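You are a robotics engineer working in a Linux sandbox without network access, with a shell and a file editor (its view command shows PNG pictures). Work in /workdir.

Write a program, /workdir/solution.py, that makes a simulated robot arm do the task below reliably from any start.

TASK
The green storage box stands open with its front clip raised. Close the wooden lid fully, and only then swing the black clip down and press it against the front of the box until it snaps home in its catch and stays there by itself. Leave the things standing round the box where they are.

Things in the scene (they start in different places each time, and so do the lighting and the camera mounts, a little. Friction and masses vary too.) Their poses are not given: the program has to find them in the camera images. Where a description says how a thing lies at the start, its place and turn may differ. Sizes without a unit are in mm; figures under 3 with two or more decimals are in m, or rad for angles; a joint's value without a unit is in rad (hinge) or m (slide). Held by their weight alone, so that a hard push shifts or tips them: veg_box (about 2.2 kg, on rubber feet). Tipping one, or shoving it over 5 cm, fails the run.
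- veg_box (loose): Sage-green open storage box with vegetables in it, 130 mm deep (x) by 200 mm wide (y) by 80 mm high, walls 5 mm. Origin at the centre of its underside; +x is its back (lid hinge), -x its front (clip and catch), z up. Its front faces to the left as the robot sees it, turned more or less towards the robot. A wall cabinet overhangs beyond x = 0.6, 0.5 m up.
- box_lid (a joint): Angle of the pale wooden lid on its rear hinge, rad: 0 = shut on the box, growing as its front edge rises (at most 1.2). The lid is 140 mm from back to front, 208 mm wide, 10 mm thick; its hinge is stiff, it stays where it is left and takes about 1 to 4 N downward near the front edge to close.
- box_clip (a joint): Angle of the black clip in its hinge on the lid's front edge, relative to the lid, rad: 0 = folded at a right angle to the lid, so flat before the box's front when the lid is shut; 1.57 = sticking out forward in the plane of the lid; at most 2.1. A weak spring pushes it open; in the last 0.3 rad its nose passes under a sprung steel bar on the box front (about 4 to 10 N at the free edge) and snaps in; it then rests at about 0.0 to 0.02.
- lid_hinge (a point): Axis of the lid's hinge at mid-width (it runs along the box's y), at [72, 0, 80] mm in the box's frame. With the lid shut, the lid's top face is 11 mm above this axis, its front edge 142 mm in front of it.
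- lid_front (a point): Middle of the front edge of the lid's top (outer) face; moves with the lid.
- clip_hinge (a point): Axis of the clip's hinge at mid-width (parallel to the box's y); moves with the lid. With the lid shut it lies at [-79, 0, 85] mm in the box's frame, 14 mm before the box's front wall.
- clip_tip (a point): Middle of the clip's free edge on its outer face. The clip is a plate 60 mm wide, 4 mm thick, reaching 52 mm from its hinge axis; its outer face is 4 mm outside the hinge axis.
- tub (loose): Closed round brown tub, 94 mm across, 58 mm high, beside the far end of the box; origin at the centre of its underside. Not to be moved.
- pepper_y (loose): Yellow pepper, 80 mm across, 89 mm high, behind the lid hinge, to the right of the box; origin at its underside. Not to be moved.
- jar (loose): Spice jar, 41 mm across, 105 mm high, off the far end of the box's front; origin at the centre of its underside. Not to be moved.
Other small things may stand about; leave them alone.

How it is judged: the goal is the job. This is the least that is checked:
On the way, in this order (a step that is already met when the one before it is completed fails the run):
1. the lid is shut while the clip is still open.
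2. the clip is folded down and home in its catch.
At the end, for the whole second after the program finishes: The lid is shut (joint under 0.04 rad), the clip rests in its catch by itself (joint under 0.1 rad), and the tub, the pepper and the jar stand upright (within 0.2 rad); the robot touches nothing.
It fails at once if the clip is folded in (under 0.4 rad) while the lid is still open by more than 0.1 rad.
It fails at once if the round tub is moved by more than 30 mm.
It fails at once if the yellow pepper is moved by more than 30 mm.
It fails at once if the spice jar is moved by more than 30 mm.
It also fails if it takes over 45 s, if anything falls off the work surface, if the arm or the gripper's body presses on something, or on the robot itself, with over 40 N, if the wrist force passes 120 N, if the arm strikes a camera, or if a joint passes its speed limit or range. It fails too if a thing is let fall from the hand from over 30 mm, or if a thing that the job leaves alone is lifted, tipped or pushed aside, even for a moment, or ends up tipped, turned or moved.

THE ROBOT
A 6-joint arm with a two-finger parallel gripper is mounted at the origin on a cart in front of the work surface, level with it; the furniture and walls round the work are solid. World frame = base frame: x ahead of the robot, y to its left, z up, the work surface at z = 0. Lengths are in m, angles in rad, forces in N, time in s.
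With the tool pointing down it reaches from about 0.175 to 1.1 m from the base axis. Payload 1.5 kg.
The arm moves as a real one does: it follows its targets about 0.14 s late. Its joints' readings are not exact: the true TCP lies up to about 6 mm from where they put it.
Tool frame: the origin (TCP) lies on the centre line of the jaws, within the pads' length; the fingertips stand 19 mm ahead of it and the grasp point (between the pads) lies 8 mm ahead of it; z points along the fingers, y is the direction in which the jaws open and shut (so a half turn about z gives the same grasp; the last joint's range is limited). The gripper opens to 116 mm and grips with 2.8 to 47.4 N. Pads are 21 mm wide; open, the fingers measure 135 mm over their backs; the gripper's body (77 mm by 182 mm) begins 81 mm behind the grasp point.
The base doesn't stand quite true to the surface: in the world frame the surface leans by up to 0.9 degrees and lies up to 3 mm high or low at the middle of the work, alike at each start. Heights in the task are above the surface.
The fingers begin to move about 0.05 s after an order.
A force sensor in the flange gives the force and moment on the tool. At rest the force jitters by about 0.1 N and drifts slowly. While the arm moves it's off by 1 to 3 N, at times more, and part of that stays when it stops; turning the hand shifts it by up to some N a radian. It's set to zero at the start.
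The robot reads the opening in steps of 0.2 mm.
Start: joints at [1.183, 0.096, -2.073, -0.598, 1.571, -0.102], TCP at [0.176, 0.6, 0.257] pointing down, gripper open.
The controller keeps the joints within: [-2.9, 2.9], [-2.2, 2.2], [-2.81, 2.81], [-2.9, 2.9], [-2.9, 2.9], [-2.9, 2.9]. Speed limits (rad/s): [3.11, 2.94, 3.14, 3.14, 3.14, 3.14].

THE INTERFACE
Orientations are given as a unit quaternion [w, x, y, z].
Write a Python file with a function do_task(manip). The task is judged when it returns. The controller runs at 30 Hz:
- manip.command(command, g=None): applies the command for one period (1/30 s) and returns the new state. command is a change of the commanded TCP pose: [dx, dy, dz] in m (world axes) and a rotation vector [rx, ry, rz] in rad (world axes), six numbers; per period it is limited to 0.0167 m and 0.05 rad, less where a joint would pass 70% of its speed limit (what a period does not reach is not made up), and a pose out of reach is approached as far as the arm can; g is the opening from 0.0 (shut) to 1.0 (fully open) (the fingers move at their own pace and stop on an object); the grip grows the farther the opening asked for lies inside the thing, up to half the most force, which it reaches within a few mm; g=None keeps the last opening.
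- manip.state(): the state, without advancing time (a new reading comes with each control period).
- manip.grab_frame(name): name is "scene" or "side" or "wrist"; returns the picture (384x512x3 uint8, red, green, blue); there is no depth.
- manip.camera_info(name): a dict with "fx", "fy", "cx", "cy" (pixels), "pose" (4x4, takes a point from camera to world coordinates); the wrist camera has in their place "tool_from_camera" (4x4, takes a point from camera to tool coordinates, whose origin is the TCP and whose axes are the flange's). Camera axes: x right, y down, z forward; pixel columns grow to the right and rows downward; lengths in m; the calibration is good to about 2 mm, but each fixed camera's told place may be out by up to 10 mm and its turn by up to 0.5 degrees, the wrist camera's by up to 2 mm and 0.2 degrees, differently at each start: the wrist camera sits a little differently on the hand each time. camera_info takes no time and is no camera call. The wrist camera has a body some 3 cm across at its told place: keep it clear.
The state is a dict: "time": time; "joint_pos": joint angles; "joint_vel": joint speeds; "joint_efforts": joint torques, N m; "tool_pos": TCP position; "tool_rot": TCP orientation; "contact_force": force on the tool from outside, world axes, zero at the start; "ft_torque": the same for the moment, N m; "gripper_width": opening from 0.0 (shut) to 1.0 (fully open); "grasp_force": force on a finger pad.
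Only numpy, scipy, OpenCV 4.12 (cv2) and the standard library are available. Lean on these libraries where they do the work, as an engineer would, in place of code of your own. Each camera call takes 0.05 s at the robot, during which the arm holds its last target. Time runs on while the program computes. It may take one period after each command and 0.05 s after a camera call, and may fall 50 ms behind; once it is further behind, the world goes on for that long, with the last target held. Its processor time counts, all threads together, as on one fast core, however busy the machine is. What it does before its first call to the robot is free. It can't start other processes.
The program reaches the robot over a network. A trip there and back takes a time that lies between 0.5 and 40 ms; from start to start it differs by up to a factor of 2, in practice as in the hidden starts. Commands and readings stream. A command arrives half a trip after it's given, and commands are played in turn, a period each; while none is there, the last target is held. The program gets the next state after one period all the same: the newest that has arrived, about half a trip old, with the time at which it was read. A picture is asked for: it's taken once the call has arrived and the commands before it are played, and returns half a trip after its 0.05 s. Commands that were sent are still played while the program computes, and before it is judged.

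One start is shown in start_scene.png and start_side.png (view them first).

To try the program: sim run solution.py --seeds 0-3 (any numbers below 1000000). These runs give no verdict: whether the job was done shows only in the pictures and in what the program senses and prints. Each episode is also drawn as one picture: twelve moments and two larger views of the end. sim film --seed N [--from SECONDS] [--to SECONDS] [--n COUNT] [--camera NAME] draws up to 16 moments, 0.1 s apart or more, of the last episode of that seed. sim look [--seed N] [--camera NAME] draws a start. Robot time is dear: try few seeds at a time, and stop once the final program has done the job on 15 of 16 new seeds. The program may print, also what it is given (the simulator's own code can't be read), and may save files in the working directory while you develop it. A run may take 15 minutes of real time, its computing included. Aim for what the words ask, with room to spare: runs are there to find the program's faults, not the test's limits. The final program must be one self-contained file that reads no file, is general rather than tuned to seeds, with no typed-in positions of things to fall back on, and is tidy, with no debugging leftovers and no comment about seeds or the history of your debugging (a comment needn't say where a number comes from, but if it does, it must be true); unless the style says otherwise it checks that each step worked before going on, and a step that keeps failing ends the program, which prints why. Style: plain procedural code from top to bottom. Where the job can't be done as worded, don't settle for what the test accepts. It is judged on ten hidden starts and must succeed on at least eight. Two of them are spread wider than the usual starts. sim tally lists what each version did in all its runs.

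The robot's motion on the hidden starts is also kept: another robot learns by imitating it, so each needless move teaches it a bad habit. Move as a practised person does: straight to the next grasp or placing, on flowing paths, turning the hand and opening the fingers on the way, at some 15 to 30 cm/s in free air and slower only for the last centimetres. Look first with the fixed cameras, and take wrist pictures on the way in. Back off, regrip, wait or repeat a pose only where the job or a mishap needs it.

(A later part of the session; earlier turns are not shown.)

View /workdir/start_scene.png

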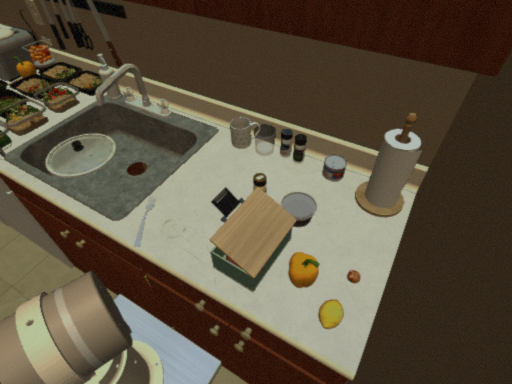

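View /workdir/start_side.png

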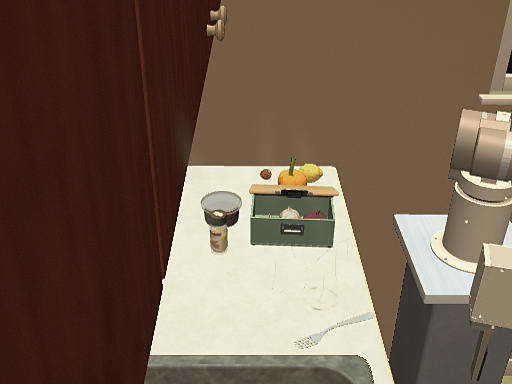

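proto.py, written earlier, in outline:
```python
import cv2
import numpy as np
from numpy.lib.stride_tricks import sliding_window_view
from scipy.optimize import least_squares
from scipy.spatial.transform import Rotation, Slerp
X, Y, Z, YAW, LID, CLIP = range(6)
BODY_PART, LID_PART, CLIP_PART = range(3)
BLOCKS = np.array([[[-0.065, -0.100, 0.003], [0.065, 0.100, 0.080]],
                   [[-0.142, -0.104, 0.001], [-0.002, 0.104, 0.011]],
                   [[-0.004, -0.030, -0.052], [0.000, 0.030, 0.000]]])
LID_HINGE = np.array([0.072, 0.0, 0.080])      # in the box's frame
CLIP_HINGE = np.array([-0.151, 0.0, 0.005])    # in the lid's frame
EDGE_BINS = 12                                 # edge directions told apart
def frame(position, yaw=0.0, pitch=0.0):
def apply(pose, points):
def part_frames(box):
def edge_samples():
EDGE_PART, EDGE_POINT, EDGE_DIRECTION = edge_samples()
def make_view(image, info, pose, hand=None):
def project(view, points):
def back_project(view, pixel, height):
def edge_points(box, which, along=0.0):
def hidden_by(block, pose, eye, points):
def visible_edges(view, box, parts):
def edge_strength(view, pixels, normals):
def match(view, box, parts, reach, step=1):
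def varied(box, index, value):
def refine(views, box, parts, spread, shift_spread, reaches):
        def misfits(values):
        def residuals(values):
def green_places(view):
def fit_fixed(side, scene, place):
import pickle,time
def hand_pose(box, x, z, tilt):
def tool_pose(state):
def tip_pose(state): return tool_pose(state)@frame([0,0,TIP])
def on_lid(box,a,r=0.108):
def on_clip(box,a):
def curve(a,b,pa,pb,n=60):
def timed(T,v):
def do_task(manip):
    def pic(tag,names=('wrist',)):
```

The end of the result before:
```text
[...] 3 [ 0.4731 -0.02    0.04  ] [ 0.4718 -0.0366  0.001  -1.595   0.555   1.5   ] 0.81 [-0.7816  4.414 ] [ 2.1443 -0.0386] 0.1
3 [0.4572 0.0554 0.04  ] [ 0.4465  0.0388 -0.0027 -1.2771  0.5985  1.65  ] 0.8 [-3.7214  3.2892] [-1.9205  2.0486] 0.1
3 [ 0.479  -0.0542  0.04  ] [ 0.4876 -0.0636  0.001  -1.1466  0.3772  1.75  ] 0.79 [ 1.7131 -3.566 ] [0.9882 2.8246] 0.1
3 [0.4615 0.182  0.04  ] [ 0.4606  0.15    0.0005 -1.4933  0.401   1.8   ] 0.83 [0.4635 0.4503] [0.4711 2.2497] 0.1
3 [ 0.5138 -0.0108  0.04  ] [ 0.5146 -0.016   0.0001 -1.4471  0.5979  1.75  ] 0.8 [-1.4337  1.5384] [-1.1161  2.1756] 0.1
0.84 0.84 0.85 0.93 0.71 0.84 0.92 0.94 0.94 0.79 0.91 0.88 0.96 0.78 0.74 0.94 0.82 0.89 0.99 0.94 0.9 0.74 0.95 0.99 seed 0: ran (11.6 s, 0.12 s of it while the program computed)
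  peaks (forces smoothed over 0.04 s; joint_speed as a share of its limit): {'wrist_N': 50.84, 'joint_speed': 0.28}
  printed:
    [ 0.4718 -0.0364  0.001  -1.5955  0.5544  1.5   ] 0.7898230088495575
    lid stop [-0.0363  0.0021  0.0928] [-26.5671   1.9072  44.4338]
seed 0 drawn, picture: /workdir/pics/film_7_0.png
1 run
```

View /workdir/pics/film_7_0.png

```bash
cd /workdir; cat > lg.py <<'E'
import pickle,glob,sys
from proto import *
np.set_printoptions(precision=1,suppress=True,linewidth=170)
d=pickle.load(open(sorted(glob.glob('data/p_*'))[-1],'rb'))
box=d['box0']; Bi=np.linalg.inv(frame(box[:3],yaw=box[YAW]))
for i,(tag,T,s) in enumerate(d['log']):
    if i<70 and i%4: continue
    print(i,tag,'%.3f'%s['time'],apply(Bi,T[:3,3])*1e3,apply(Bi,tip_pose(s)[:3,3])*1e3,Bi[:3,:3]@s['contact_force'],'%.2f %.1f'%(s['gripper_width'],s['grasp_force']))
L=[p['image'] for p in d['pics'][2:8]]
cv2.imwrite('a.png',np.vstack([np.hstack(L[0::2]),np.hstack(L[1::2])])[...,::-1])
E
python3 lg.py
```

View /workdir/a.png

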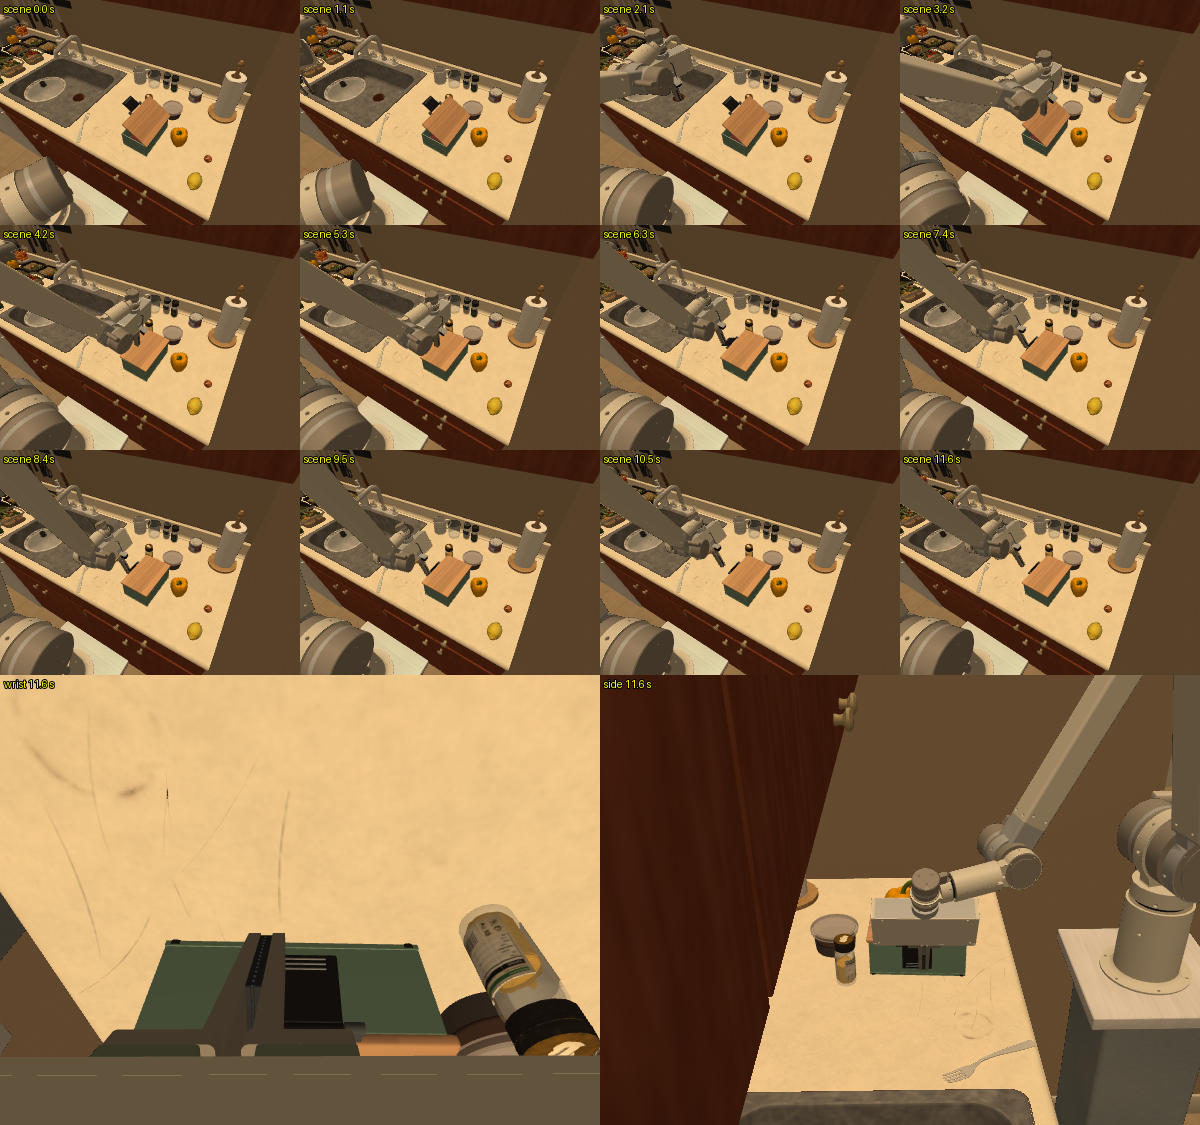

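```text
0 lid 0.267 [-626.3 -311.   236.9] [-628.3 -312.   236.7] [ 0.1 -0.  -0. ] 1.00 0.0
4 lid 0.400 [-618.5 -307.1  237.8] [-628.  -311.6  238.2] [-0.6 -0.5  0.3] 0.92 0.0
8 lid 0.533 [-603.9 -300.   239.3] [-621.4 -308.1  240. ] [-1.2 -0.7 -0.8] 0.78 0.0
12 lid 0.667 [-577.6 -287.4  241.4] [-605.8 -300.3  240.8] [-1.3 -0.7  0.2] 0.63 0.0
16 lid 0.800 [-543.  -270.8  243.4] [-580.2 -287.5  242.9] [-1.  -1.  -0.4] 0.47 0.0
20 lid 0.933 [-506.9 -253.7  244.6] [-546.9 -271.2  245.1] [-0.2 -0.5 -1.2] 0.32 0.0
24 lid 1.067 [-470.7 -236.7  245.1] [-510.8 -254.1  246.6] [-1.5 -0.5  0.1] 0.17 0.0
28 lid 1.200 [-434.4 -219.8  244.8] [-474.6 -237.   247.2] [-1.3  0.5 -0.4] 0.03 0.0
32 lid 1.333 [-398.2 -203.   244. ] [-438.3 -220.1  247. ] [-0.6 -1.5 -0.2] 0.00 0.0
36 lid 1.467 [-361.9 -186.2  242.6] [-402.  -203.4  246.2] [-0.4 -0.4 -0.1] 0.00 0.0
40 lid 1.600 [-325.6 -169.4  240.7] [-365.7 -186.6  244.8] [-1.4 -0.5  0.2] 0.00 0.0
44 lid 1.733 [-289.4 -152.7  238.2] [-329.4 -169.9  242.9] [-1.1  0.1 -0. ] 0.00 0.0
48 lid 1.867 [-253.2 -135.9  235.1] [-293.2 -153.2  240.4] [-0.3 -0.2  0.2] 0.00 0.0
52 lid 2.000 [-217.  -119.2  231.5] [-257.  -136.4  237.4] [-0.2 -0.8  0.4] 0.00 0.0
56 lid 2.133 [-181.  -102.4  227.3] [-220.6 -120.3  233.4] [-0.6 -1.2  0.7] 0.00 0.0
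60 lid 2.267 [-145.1  -85.5  222.4] [-184.3 -104.9  229.7] [-0.8 -1.4  0.8] 0.00 0.0
64 lid 2.400 [-109.3  -68.4  216.7] [-148.5  -88.   225.9] [-0.5 -0.9 -0.1] 0.00 0.0
68 lid 2.533 [-73.9 -51.2 209.8] [-112.8  -74.4  216.5] [-0.1 -3.4  0.5] 0.00 0.0
70 lid 2.600 [-56.4 -42.4 205.9] [-95.2 -67.4 211.6] [ 0.3 -1.9 -0.1] 0.00 0.0
71 lid 2.633 [-47.7 -38.  203.7] [-86.5 -63.4 209.7] [-0.3 -1.5  0.2] 0.00 0.0
72 lid 2.667 [-39.2 -33.6 201.4] [-77.9 -59.1 207.9] [-0.5 -1.5 -0. ] 0.00 0.0
73 lid 2.700 [-31.1 -29.4 199.1] [-69.2 -54.7 206.2] [-1.2 -1.5 -0.5] 0.00 0.0
74 lid 2.733 [-23.7 -25.4 196.7] [-60.6 -50.2 204.4] [-1.  -0.8 -0.8] 0.00 0.0
75 lid 2.767 [-17.  -21.7 194.3] [-52.1 -45.8 202.5] [-1.7 -0.4 -0.6] 0.00 0.0
76 lid 2.800 [-10.9 -18.2 191.9] [-43.9 -41.5 200.4] [-0.1 -0.5 -0.5] 0.00 0.0
77 lid 2.833 [ -5.5 -15.  189.4] [-36.  -37.3 198.3] [-0.7 -1.1  0.4] 0.00 0.0
78 lid 2.867 [ -0.8 -12.  187. ] [-28.6 -33.4 196. ] [ 0.6 -1.4  0.7] 0.00 0.0
79 lid 2.900 [  3.1  -9.3 184.5] [-21.7 -29.7 193.6] [ 0.7 -0.8  0.7] 0.00 0.0
80 lid 2.933 [  6.2  -6.9 181.9] [-15.5 -26.2 191.2] [-0.4 -1.   0.5] 0.00 0.0
81 lid 2.967 [  8.5  -4.8 179.3] [ -9.8 -22.9 188.8] [-0.2 -1.1  1.1] 0.00 0.0
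82 lid 3.000 [  9.8  -3.1 176.7] [ -4.9 -19.9 186.4] [ 1.5 -1.8  0.7] 0.00 0.0
83 lid 3.033 [ 10.2  -1.8 174.3] [ -0.8 -17.2 183.9] [ 0.8 -1.   1.2] 0.00 0.0
84 lid 3.067 [  9.6  -0.8 171.9] [  2.6 -14.7 181.4] [-0.  -1.3  0.6] 0.00 0.0
85 lid 3.100 [  8.1  -0.2 169.5] [  5.2 -12.6 178.9] [-0.3 -0.9  0.7] 0.00 0.0
86 lid 3.133 [  5.6  -0.  167.1] [  6.8 -10.8 176.4] [ 0.6 -1.6  0.2] 0.00 0.0
87 lid 3.167 [  2.6  -0.  164.6] [  7.6  -9.2 174. ] [ 0.4 -2.  -0.2] 0.00 0.0
88 lid 3.200 [ -0.5  -0.  162. ] [  7.8  -7.7 171.8] [ 0.5 -1.7  0.4] 0.00 0.0
89 lid 3.233 [ -3.4  -0.  159.2] [  8.3  -6.3 169.7] [ 1.5 -1.7 -0.5] 0.00 0.0
90 lid 3.267 [ -6.2  -0.  156.4] [  7.7  -4.6 168.2] [ 0.8 -1.5  0.8] 0.00 0.0
91 lid 3.300 [ -8.8   0.  153.6] [  5.8  -2.8 166.8] [ 0.5 -1.6 -0. ] 0.00 0.0
92 lid 3.333 [-11.4  -0.  150.6] [  3.3  -1.  165.5] [ 0.3 -1.2  0.1] 0.00 0.0
93 lid 3.367 [-13.7  -0.  147.7] [  0.5   0.3 163.9] [ 0.8 -1.6  0.6] 0.00 0.0
94 lid 3.400 [-16.   -0.  144.6] [ -2.4   1.2 161.8] [ 0.2 -1.8  0.9] 0.00 0.0
95 lid 3.433 [-18.1   0.  141.6] [ -5.1   1.6 159.3] [-0.2 -1.6  0.9] 0.00 0.0
96 lid 3.467 [-20.   -0.  138.5] [ -7.7   1.7 156.5] [-0.3 -1.8  0.5] 0.00 0.0
97 lid 3.500 [-21.9   0.  135.5] [-10.1   1.7 153.4] [ 0.4 -1.1  1. ] 0.00 0.7
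98 lid 3.533 [-23.6   0.  132.3] [-12.5   1.7 150.1] [ 1.2 -0.4  0.3] 0.00 0.7
99 lid 3.567 [-25.2   0.  129.2] [-14.9   1.6 146.6] [ 2.  -0.8  1. ] 0.00 0.6
100 lid 3.600 [-26.7  -0.  126.1] [-17.2   1.4 143.1] [ 1.  -1.2  0.2] 0.00 0.6
101 lid 3.633 [-28.   0. 123.] [-19.3   1.2 139.7] [ 1.3 -1.4 -0.1] 0.00 0.6
102 lid 3.667 [-29.3  -0.  119.9] [-21.2   1.1 136.4] [ 1.2 -1.2  0.7] 0.00 0.6
103 lid 3.700 [-30.3  -0.  117. ] [-22.9   1.1 133.1] [ 1.3 -1.2  1.1] 0.00 0.6
104 lid 3.733 [-31.2  -0.  114.4] [-24.4   1.  130. ] [ 1.1 -1.2  0.8] 0.00 0.5
105 lid 3.767 [-31.9   0.  112.2] [-25.8   1.  126.8] [ 1.3 -1.1  1.2] 0.00 0.5
106 lid 3.800 [-32.5   0.  110.2] [-27.1   0.9 123.8] [ 1.3 -1.   1.2] 0.00 0.5
107 lid 3.833 [-32.9   0.  108.5] [-28.3   0.9 120.8] [ 1.2 -0.9  1.3] 0.00 0.5
108 lid 3.867 [-33.3  -0.  107. ] [-29.4   0.7 118. ] [ 0.8 -0.9  0.6] 0.00 0.5
109 lid 3.900 [-33.6   0.  105.7] [-30.4   0.6 115.3] [ 1.1 -0.9  0.3] 0.00 0.5
110 lid 3.933 [-33.9   0.  104.5] [-31.3   0.4 112.9] [ 0.3 -1.6  0.1] 0.00 0.5
111 lid 3.967 [-34.1   0.  103.6] [-32.    0.2 110.8] [ 0.6 -1.4  0.5] 0.00 0.4
112 lid 4.000 [-34.3  -0.  102.7] [-32.6   0.1 109. ] [ 0.2 -1.9  0.7] 0.00 0.4
113 lid 4.033 [-34.4  -0.  101.9] [-33.2   0.1 107.4] [ 0.3 -1.8  1.1] 0.00 0.4
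114 lid 4.067 [-34.6  -0.  101.2] [-33.6  -0.  106.1] [ 0.5 -1.5  1.5] 0.00 0.4
115 lid 4.100 [-34.7   0.  100.6] [-34.  -0. 105.] [ 0.8 -1.5  0.8] 0.00 0.4
116 lid 4.133 [-34.8   0.   99.9] [-34.2  -0.  104. ] [ 1.6 -1.4  1. ] 0.00 0.4
117 lid 4.167 [-34.9  -0.   99.3] [-34.4   0.  103.2] [ 0.8 -1.9  0.8] 0.00 0.4
118 lid 4.200 [-35.   -0.   98.6] [-34.7   0.1 102.5] [ 0.5 -1.7  1.2] 0.00 0.4
119 lid 4.233 [-35.1  -0.   97.9] [-34.8   0.1 101.8] [ 0.8 -1.6  0.9] 0.00 0.4
120 lid 4.267 [-35.2  -0.   97.3] [-35.    0.1 101.2] [ 0.7 -1.7  1. ] 0.00 0.4
121 lid 4.300 [-35.3  -0.   96.6] [-35.2   0.2 100.5] [ 0.6 -1.7  1. ] 0.00 0.4
122 lid 4.333 [-35.4   0.   96. ] [-35.3   0.2  99.9] [ 0.5 -2.1  0.8] 0.00 0.4
123 lid 4.367 [-35.5   0.   95.3] [-35.5   0.2  99.3] [ 0.4 -2.2  0.5] 0.00 0.4
124 lid 4.400 [-35.6   0.   94.6] [-35.6   0.3  98.6] [ 0.4 -2.4  0.9] 0.00 0.4
125 lid 4.433 [-35.7  -0.   94. ] [-35.7   0.3  97.9] [ 0.3 -2.1  0.8] 0.00 0.4
126 lid 4.467 [-35.8  -0.   93.3] [-35.8   0.3  97.2] [ 0.3 -1.9  0.5] 0.00 0.4
127 lid 4.500 [-35.8  -0.   92.7] [-35.9   0.3  96.5] [ 0.6 -1.6  1. ] 0.00 0.4
128 lid 4.533 [-35.9  -0.   92. ] [-36.    0.3  95.8] [ 0.3 -1.7  0.7] 0.00 0.4
129 lid 4.567 [-36.   -0.   91.3] [-36.1   0.3  95.1] [ 0.6 -1.5  0.9] 0.00 0.4
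130 lid 4.600 [-36.    0.   90.7] [-36.2   0.3  94.5] [ 0.5 -1.6  1.1] 0.00 0.4
131 lid 4.633 [-36.1   0.   90. ] [-36.2   0.3  93.8] [ 0.4 -1.7  1.1] 0.00 0.4
132 lid 4.667 [-36.2  -0.   89.3] [-36.3   0.4  93.3] [ -0.  -10.1  15.8] 0.00 7.8
133 hold 4.700 [-36.2  -0.   89.3] [-36.3   0.7  92.9] [ -1.9 -24.   35.9] 0.00 17.6
134 hold 4.733 [-36.2  -0.   89.3] [-36.3   0.9  92.7] [ -1.9 -29.9  48. ] 0.00 23.8
135 hold 4.767 [-36.2  -0.   89.3] [-36.3   1.4  92.8] [ -0.9 -25.4  41.6] 0.00 20.6
136 hold 4.800 [-36.2  -0.   89.3] [-36.3   1.7  92.8] [ -1.1 -24.9  41.6] 0.00 20.6
137 hold 4.833 [-36.2  -0.   89.3] [-36.3   1.8  92.8] [ -1.1 -27.2  45.3] 0.00 22.4
138 hold 4.867 [-36.2  -0.   89.3] [-36.3   2.   92.8] [ -1.  -26.7  45. ] 0.00 22.2
139 hold 4.900 [-36.2  -0.   89.3] [-36.3   2.   92.8] [ -1.2 -26.5  44.4] 0.00 22.0
140 hold 4.933 [-36.2  -0.   89.3] [-36.3   2.1  92.8] [ -1.3 -26.6  44.4] 0.00 22.0
141 clip 5.092 [-36.2   0.   90. ] [-36.3   2.1  92.8] [ -1.2 -26.4  43.8] 0.00 21.7
142 clip 5.125 [-36.2   0.   90.8] [-36.3   2.1  92.8] [ -1.  -26.8  43.7] 0.00 21.7
143 clip 5.158 [-36.4  -0.   92.3] [-36.3   2.1  92.8] [ -1.  -26.7  43.7] 0.00 21.7
144 clip 5.192 [-36.9  -0.   94.6] [-36.3   2.1  92.8] [ -1.  -26.4  43.7] 0.00 21.7
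145 clip 5.225 [-38.    0.   97.4] [-36.3   2.1  92.8] [ -0.9 -25.   41.1] 0.00 20.5
146 clip 5.258 [-39.8   0.  100.6] [-36.3   1.9  93. ] [  1.1 -16.4  26.7] 0.00 13.3
147 clip 5.292 [-42.6   0.  103.9] [-36.5   1.5  93.5] [4.1 1.1 4.2] 0.00 1.8
148 clip 5.325 [-46.5  -0.  107.1] [-37.6   0.1  93.8] [ 0.4 -1.8 -1.5] 0.00 0.0
149 clip 5.358 [-51.3  -0.  110. ] [-38.9  -1.3  94.6] [ 0.4 -1.9 -0.4] 0.00 0.0
150 clip 5.392 [-57.1   0.  112.5] [-40.7  -2.5  96.2] [ 0.4 -1.6 -0.8] 0.00 0.0
151 clip 5.425 [-63.5  -0.  114.4] [-43.3  -3.7  98.2] [ 1.  -1.7 -0.8] 0.00 0.0
152 clip 5.458 [-70.   -0.  115.7] [-46.8  -4.6 100.7] [ 1.3 -2.4 -0.3] 0.00 0.0
153 clip 5.492 [-76.7  -0.  116.3] [-51.2  -5.  103.4] [ 1.4 -1.9  0.3] 0.00 0.0
154 clip 5.525 [-83.3  -0.  116.3] [-56.3  -4.9 106.1] [ 1.1 -1.9  0.7] 0.00 0.0
155 clip 5.558 [-89.9  -0.  115.7] [-62.   -4.6 108.5] [ 0.4 -1.5  0.9] 0.00 0.0
156 clip 5.592 [-96.1  -0.  114.4] [-68.1  -4.2 110.3] [-0.1 -2.6  0.6] 0.00 0.0
157 clip 5.625 [-101.3   -0.   112.5] [-74.5  -3.9 111.6] [-0.1 -1.9  0. ] 0.00 0.0
158 clip 5.658 [-105.6   -0.   110.1] [-81.   -3.5 112.6] [-0.3 -1.2  0.3] 0.00 0.0
159 clip 5.692 [-108.9   -0.   107.4] [-87.4  -3.  113.3] [-0.2 -1.5  0.9] 0.00 0.0
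160 clip 5.725 [-111.1    0.   104.6] [-93.4  -2.8 113.1] [ 0.3 -0.8  1.1] 0.00 0.0
161 clip 5.758 [-112.5   -0.   102. ] [-98.8  -3.1 111.9] [-0.1 -1.2  0.5] 0.00 0.0
162 clip 5.792 [-113.4    0.    99.5] [-103.4   -3.8  109.7] [ 0.2 -1.4  0.2] 0.00 0.0
163 clip 5.825 [-114.1    0.    97. ] [-106.9   -4.3  107.3] [-0.1 -1.6 -0.3] 0.00 0.0
164 clip 5.858 [-114.7    0.    94.4] [-109.3   -4.3  104.8] [-0.1 -1.6 -0.3] 0.00 0.0
165 clip 5.892 [-115.1   -0.    91.7] [-111.    -4.2  102.2] [ 0.7 -1.8  0.1] 0.00 0.0
166 clip 5.925 [-115.3   -0.    89.1] [-112.2   -3.9   99.5] [ 0.  -1.1  0.3] 0.00 0.0
167 clip 5.958 [-115.3    0.    86.4] [-113.1   -3.6   96.9] [-0.1 -1.3 -0.5] 0.00 0.0
168 clip 5.992 [-115.1   -0.    83.9] [-113.7   -3.2   94.3] [-0.8 -1.  -0.5] 0.00 0.0
169 clip 6.025 [-114.9   -0.    82. ] [-114.2   -2.9   91.7] [-0.5 -1.6 -0. ] 0.00 0.1
170 clip 6.058 [-115.1    0.    80.5] [-114.5   -2.8   89. ] [-0.1 -1.3 -0.6] 0.00 0.1
171 clip 6.092 [-115.4   -0.    78.5] [-114.6   -2.8   86.5] [-0.2 -1.1 -1. ] 0.00 0.1
172 clip 6.125 [-115.6   -0.    75.9] [-114.7   -2.9   84.1] [ 0.  -1.6 -0.8] 0.00 0.1
173 clip 6.158 [-115.7    0.    73.2] [-114.6   -3.    81.9] [ 0.3 -1.8 -0.4] 0.00 0.2
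174 clip 6.192 [-115.5   -0.    70.6] [-114.5   -3.    79.8] [ 1.  -1.8 -0.5] 0.00 0.2
175 clip 6.225 [-115.1    0.    67.9] [-114.6   -2.9   77.7] [ 1.3 -2.2 -0.6] 0.00 0.2
176 clip 6.258 [-114.6    0.    65.3] [-114.6   -2.8   75.5] [ 0.8 -2.4 -0.4] 0.00 0.2
177 clip 6.292 [-113.9   -0.    62.8] [-114.6   -2.7   73.1] [ 1.  -2.3 -0.2] 0.00 0.2
178 clip 6.325 [-113.2   -0.    60.7] [-114.5   -2.6   70.7] [ 0.7 -2.2  0.1] 0.00 0.2
179 clip 6.358 [-112.5    0.    58.9] [-114.4   -2.6   68.2] [ 0.4 -1.6 -0.9] 0.00 0.2
180 clip 6.392 [-111.8   -0.    57.4] [-114.1   -2.6   65.6] [ 0.5 -1.6 -1. ] 0.00 0.2
181 clip 6.425 [-111.1   -0.    56.2] [-113.7   -2.7   63.2] [ 0.2 -2.3 -1.7] 0.00 0.2
182 clip 6.458 [-110.5    0.    55.1] [-113.2   -2.8   60.9] [ 0.2 -1.7 -1.6] 0.00 0.2
183 clip 6.492 [-110.    -0.    54.2] [-112.7   -2.9   58.9] [ 0.1 -2.2 -1.9] 0.00 0.2
184 clip 6.525 [-109.5   -0.    53.4] [-112.1   -2.9   57.2] [ 0.7 -2.2 -1.7] 0.00 0.2
185 clip 6.558 [-109.1   -0.    52.8] [-111.5   -2.8   55.9] [ 0.9 -2.6 -1.8] 0.00 0.2
186 clip 6.592 [-108.7   -0.    52.2] [-110.9   -2.6   54.8] [ 0.1 -2.2 -1.9] 0.00 0.2
187 clip 6.625 [-108.4   -0.    51.7] [-110.5   -2.2   54. ] [-0.  -2.5 -1.4] 0.00 0.2
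188 clip 6.658 [-108.1   -0.    51.3] [-110.    -1.9   53.4] [-0.3 -1.7 -1.6] 0.00 0.2
189 clip 6.692 [-107.8   -0.    50.9] [-109.6   -1.5   53. ] [-0.3 -1.6 -1.5] 0.00 0.2
190 clip 6.725 [-107.5    0.    50.5] [-109.2   -1.2   52.6] [-0.1 -1.7 -1.6] 0.00 0.2
191 clip 6.758 [-107.2   -0.    50.1] [-108.8   -0.8   52.3] [-0.1 -2.3 -1.6] 0.00 0.2
192 clip 6.792 [-106.9    0.    49.7] [-108.4   -0.6   52. ] [-0.1 -2.3 -1.9] 0.00 0.2
193 clip 6.825 [-106.6    0.    49.3] [-108.1   -0.4   51.8] [-0.1 -2.  -1.7] 0.00 0.2
194 clip 6.858 [-106.2    0.    48.9] [-107.8   -0.2   51.5] [-0.1 -2.4 -1.7] 0.00 0.2
195 clip 6.892 [-105.9    0.    48.5] [-107.5   -0.1   51.2] [ 0.1 -2.1 -1.1] 0.00 0.2
196 clip 6.925 [-105.6    0.    48.1] [-107.2    0.    50.8] [-0.4 -2.4 -1.5] 0.00 0.2
197 clip 6.958 [-105.3    0.    47.8] [-106.9    0.1   50.5] [ 0.1 -2.3 -1.5] 0.00 0.2
198 clip 6.992 [-104.9   -0.    47.4] [-106.6    0.2   50.1] [ 0.  -1.8 -1.4] 0.00 0.2
199 clip 7.025 [-104.6   -0.    47. ] [-106.2    0.2   49.7] [ 0.3 -1.9 -1.8] 0.00 0.2
200 clip 7.058 [-104.2    0.    46.7] [-106.     0.3   49.3] [ 0.2 -1.9 -1.5] 0.00 0.2
201 clip 7.092 [-103.9    0.    46.3] [-105.7    0.3   49. ] [-0.1 -2.2 -1.5] 0.00 0.2
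202 clip 7.125 [-103.5   -0.    46. ] [-105.3    0.3   48.6] [ 0.2 -2.  -1.2] 0.00 0.2
203 clip 7.158 [-103.2   -0.    45.6] [-105.     0.3   48.2] [-0.3 -1.6 -1. ] 0.00 0.2
204 clip 7.192 [-102.8   -0.    45.3] [-104.7    0.3   47.8] [-0.1 -1.5 -1.2] 0.00 0.2
205 clip 7.225 [-102.5   -0.    44.9] [-104.4    0.3   47.4] [-0.1 -1.6 -1.5] 0.00 0.2
206 clip 7.258 [-102.1   -0.    44.6] [-104.     0.3   47. ] [-0.  -1.7 -1.8] 0.00 0.2
207 clip 7.292 [-101.7    0.    44.2] [-103.7    0.3   46.6] [-0.1 -1.8 -1.9] 0.00 0.2
208 clip 7.325 [-101.4    0.    43.9] [-103.3    0.3   46.3] [ 0.1 -1.2 -1.6] 0.00 0.2
209 clip 7.358 [-101.    -0.    43.6] [-103.     0.3   45.9] [ 0.3 -1.4 -1.7] 0.00 0.2
210 clip 7.392 [-100.6   -0.    43.3] [-102.6    0.3   45.5] [ 0.1 -1.6 -1.2] 0.00 0.3
211 clip 7.425 [-100.2   -0.    43. ] [-102.3    0.2   45.2] [ 0.1 -1.7 -1.9] 0.00 0.3
212 clip 7.458 [-99.7   0.   42.8] [-101.9    0.2   44.8] [ 0.  -1.7 -1.6] 0.00 0.3
213 clip 7.492 [-99.3   0.   42.5] [-101.6    0.2   44.5] [ 0.  -1.5 -1.5] 0.00 0.3
214 clip 7.525 [-98.8   0.   42.3] [-101.3    0.2   44.2] [ 0.  -1.4 -1.9] 0.00 0.3
215 clip 7.558 [-98.4  -0.   42.1] [-101.1    0.3   43.9] [ 0.1 -1.4 -1.8] 0.00 0.3
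216 clip 7.592 [-97.9  -0.   41.9] [-100.9    0.3   43.7] [ 0.  -1.6 -1.9] 0.00 0.3
217 clip 7.625 [-97.5  -0.   41.7] [-100.9    0.5   43.5] [-0.1 -1.8 -2.3] 0.00 0.3
218 clip 7.658 [-97.    0.   41.5] [-100.8    0.6   43.4] [-0.2 -1.8 -2. ] 0.00 0.3
219 clip 7.692 [-96.6   0.   41.3] [-100.8    0.8   43.3] [-0.4 -1.7 -1.9] 0.00 0.3
220 clip 7.725 [-96.1  -0.   41.1] [-100.8    0.9   43.2] [-0.1 -2.2 -2.1] 0.00 0.3
221 clip 7.758 [-95.6  -0.   40.9] [-100.8    1.1   43.1] [-0.5 -2.  -2.1] 0.00 0.3
222 clip 7.792 [-95.2  -0.   40.7] [-100.6    1.3   43.1] [-0.6 -1.9 -2.4] 0.00 0.3
223 clip 7.825 [-94.7  -0.   40.5] [-100.1    1.6   43. ] [-0.5 -2.  -2.6] 0.00 0.3
224 clip 7.858 [-94.2  -0.   40.4] [-99.6   1.9  42.9] [-0.3 -1.9 -2.2] 0.00 0.3
225 clip 7.892 [-93.8  -0.   40.2] [-99.    2.1  42.9] [-0.5 -1.8 -2.3] 0.00 0.3
226 clip 7.925 [-93.3  -0.   40. ] [-98.3   2.4  42.8] [-0.7 -2.1 -2.2] 0.00 0.3
227 clip 7.958 [-92.8  -0.   39.9] [-97.6   2.7  42.7] [-0.3 -2.3 -2.6] 0.00 0.3
228 clip 7.992 [-92.3   0.   39.7] [-97.1   2.9  42.6] [-3.7 -4.4 -1.7] 0.00 2.3
229 clip 8.025 [-91.9   0.   39.6] [-96.6   3.   42.4] [-8.3 -5.5 -0. ] 0.00 4.6
230 clip 8.058 [-91.4  -0.   39.4] [-96.3   3.1  42.3] [-10.2  -5.2   1.4] 0.00 5.5
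231 clip 8.092 [-90.9   0.   39.3] [-95.9   3.3  42.3] [-8.8 -4.4  1.7] 0.00 4.7
232 clip 8.125 [-90.4  -0.   39.2] [-95.5   3.5  42.2] [-9.7 -4.7  2.2] 0.00 5.3
233 clip 8.158 [-89.9  -0.   39. ] [-95.1   3.6  42.2] [-9.6 -4.5  2.6] 0.00 5.4
234 clip 8.192 [-89.5   0.   38.9] [-94.7   3.8  42.2] [-10.   -4.3   3.4] 0.00 5.5
235 clip 8.225 [-89.   -0.   38.8] [-94.3   3.9  42.2] [-10.   -4.5   3.9] 0.00 5.7
236 clip 8.258 [-88.5  -0.   38.7] [-93.9   4.   42.1] [-8.8 -3.5  2.4] 0.00 5.0
237 clip 8.292 [-88.   -0.   38.6] [-93.5   4.1  42. ] [-11.9  -4.4   3.3] 0.00 6.5
238 clip 8.325 [-87.5  -0.   38.5] [-93.    4.2  41.9] [-8.7 -3.8  3.8] 0.00 5.4
239 clip 8.358 [-87.   -0.   38.4] [-92.6   4.4  41.9] [-10.1  -4.3   4.4] 0.00 6.1
240 clip 8.392 [-86.5   0.   38.3] [-92.2   4.5  41.9] [-10.3  -4.2   4.9] 0.00 6.1
241 clip 8.425 [-86.    0.   38.2] [-91.8   4.6  41.8] [-10.5  -4.    5.1] 0.00 6.2
242 clip 8.458 [-85.5   0.   38.1] [-91.4   4.7  41.8] [-11.1  -4.    5.5] 0.00 6.3
243 clip 8.492 [-85.   -0.   38.1] [-90.9   4.9  41.8] [-11.   -3.7   5.7] 0.00 6.4
244 clip 8.525 [-84.5  -0.   38. ] [-90.5   5.   41.8] [-11.4  -4.    5.8] 0.00 6.5
245 clip 8.558 [-84.   -0.   37.9] [-90.    5.1  41.7] [-11.4  -3.6   6.4] 0.00 6.6
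246 clip 8.592 [-83.5   0.   37.9] [-89.6   5.2  41.7] [-11.5  -3.7   6.3] 0.00 6.7
247 clip 8.625 [-83.    0.   37.8] [-89.2   5.3  41.7] [-11.1  -3.5   6.4] 0.00 6.8
248 clip 8.658 [-82.6   0.   37.8] [-88.7   5.4  41.7] [-11.3  -3.6   6.5] 0.00 6.8
249 clip 8.692 [-82.3   0.   37.8] [-88.3   5.5  41.7] [-11.7  -3.6   7.1] 0.00 6.9
250 clip 8.725 [-82.1  -0.   37.7] [-87.8   5.6  41.7] [-11.8  -3.    7.3] 0.00 6.9
251 clip 8.758 [-81.8   0.   37.7] [-87.4   5.7  41.7] [-12.1  -2.8   7.4] 0.00 7.0
252 clip 8.792 [-81.7   0.   37.7] [-87.    5.7  41.7] [-11.9  -2.9   7.4] 0.00 7.0
253 hold 8.825 [-81.7   0.   37.7] [-86.7   5.8  41.7] [-12.   -3.2   7.3] 0.00 7.0
254 hold 8.858 [-81.7   0.   37.7] [-86.    5.7  41.7] [-5.9 -2.   1.3] 0.00 3.5
255 hold 8.892 [-81.7   0.   37.7] [-85.4   5.5  41.5] [-5.3 -0.3  1.1] 0.00 2.8
256 hold 8.925 [-81.7   0.   37.7] [-84.9   5.3  41.4] [-3.7  0.3  0.6] 0.00 2.3
257 hold 8.958 [-81.7   0.   37.7] [-84.6   5.2  41.3] [-3.9  1.   0.3] 0.00 2.2
258 hold 8.992 [-81.7   0.   37.7] [-84.3   5.1  41.2] [-3.4  0.8  0.4] 0.00 2.2
259 hold 9.025 [-81.7   0.   37.7] [-84.1   5.   41.1] [-2.7  1.1  0. ] 0.00 1.9
260 hold 9.058 [-81.7   0.   37.7] [-83.9   4.9  41. ] [-3.6  1.6  0.2] 0.00 2.1
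261 away 9.217 [-82.3   0.   37.7] [-82.8   2.5  39.8] [-0.9  0.6 -1.2] 0.00 1.1
262 away 9.250 [-83.1   0.   37.8] [-82.6   2.   39.5] [-1.7  0.4 -0.8] 0.00 1.2
263 away 9.283 [-84.7   0.   37.9] [-82.6   1.6  39.3] [-1.1  0.2 -1.2] 0.00 0.9
264 away 9.317 [-87.    0.   38.4] [-82.5   1.4  39.2] [-0.8 -0.2 -1.7] 0.00 0.8
265 away 9.350 [-89.8   0.   39.3] [-82.5   1.3  39.2] [-0.9  0.5 -1.1] 0.00 0.8
266 away 9.383 [-93.2   0.   40.7] [-82.5   0.7  38.8] [-0.7  0.4 -1. ] 0.00 0.8
267 away 9.417 [-96.9   0.   42.9] [-82.9  -0.6  38. ] [ 1.3 -0.9 -1.7] 0.00 0.1
268 away 9.450 [-100.9    0.    45.8] [-84.   -2.5  37. ] [ 1.3 -1.1 -2.3] 0.00 0.0
269 away 9.483 [-104.6   -0.    49.1] [-85.8  -4.6  36.3] [ 1.5 -1.3 -2.7] 0.00 0.0
270 away 9.517 [-108.1   -0.    52.7] [-88.2  -6.4  36.4] [ 1.3 -2.2 -3.8] 0.00 0.0
271 away 9.550 [-111.3   -0.    56.6] [-91.3  -7.5  37.5] [ 1.2 -1.8 -3.7] 0.00 0.0
272 away 9.583 [-114.3    0.    60.6] [-94.8  -7.9  39.6] [ 1.  -1.7 -3.2] 0.00 0.0
273 away 9.617 [-116.8   -0.    64.5] [-98.4  -7.9  42.5] [ 0.9 -0.8 -2.8] 0.00 0.0
274 away 9.650 [-118.7   -0.    68.1] [-101.9   -7.5   46. ] [ 1.6 -1.2 -2.7] 0.00 0.0
275 away 9.683 [-120.1    0.    71.1] [-105.3   -7.    49.9] [ 0.9 -1.2 -2.6] 0.00 0.0
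276 away 9.717 [-121.    -0.    73.6] [-108.3   -6.5   53.8] [ 0.7 -2.2 -3.2] 0.00 0.0
277 away 9.750 [-121.5    0.    75.6] [-111.    -5.9   57.8] [ 1.  -1.8 -2.6] 0.00 0.0
278 away 9.783 [-121.6   -0.    76.9] [-113.2   -5.4   61.6] [ 0.5 -1.7 -2.5] 0.00 0.0
279 away 9.817 [-121.7    0.    77.5] [-115.    -5.    64.9] [ 0.3 -1.3 -2.6] 0.00 0.0
280 away 9.850 [-121.7   -0.    77.7] [-116.4   -4.7   67.8] [ 0.4 -1.6 -1.9] 0.00 0.0
281 hold 9.883 [-121.7   -0.    77.7] [-117.4   -4.3   70.2] [ 1.  -2.  -2.6] 0.00 0.0
282 hold 9.917 [-121.7   -0.    77.7] [-118.3   -3.8   72.2] [ 0.4 -1.9 -2.4] 0.00 0.0
283 hold 9.950 [-121.7   -0.    77.7] [-118.9   -3.2   73.8] [ 0.6 -1.8 -2.3] 0.00 0.0
284 hold 9.983 [-121.7   -0.    77.7] [-119.4   -2.7   74.9] [ 0.6 -2.1 -2.6] 0.00 0.0
285 hold 10.017 [-121.7   -0.    77.7] [-119.8   -2.3   75.6] [ 0.7 -2.2 -2.7] 0.00 0.0
286 hold 10.050 [-121.7   -0.    77.7] [-120.1   -2.    76. ] [ 0.6 -2.  -2.8] 0.00 0.0
287 hold 10.083 [-121.7   -0.    77.7] [-120.3   -1.7   76.2] [ 0.4 -1.7 -2.7] 0.00 0.0
288 hold 10.117 [-121.7   -0.    77.7] [-120.5   -1.6   76.4] [ 0.8 -1.4 -2.7] 0.00 0.0
```

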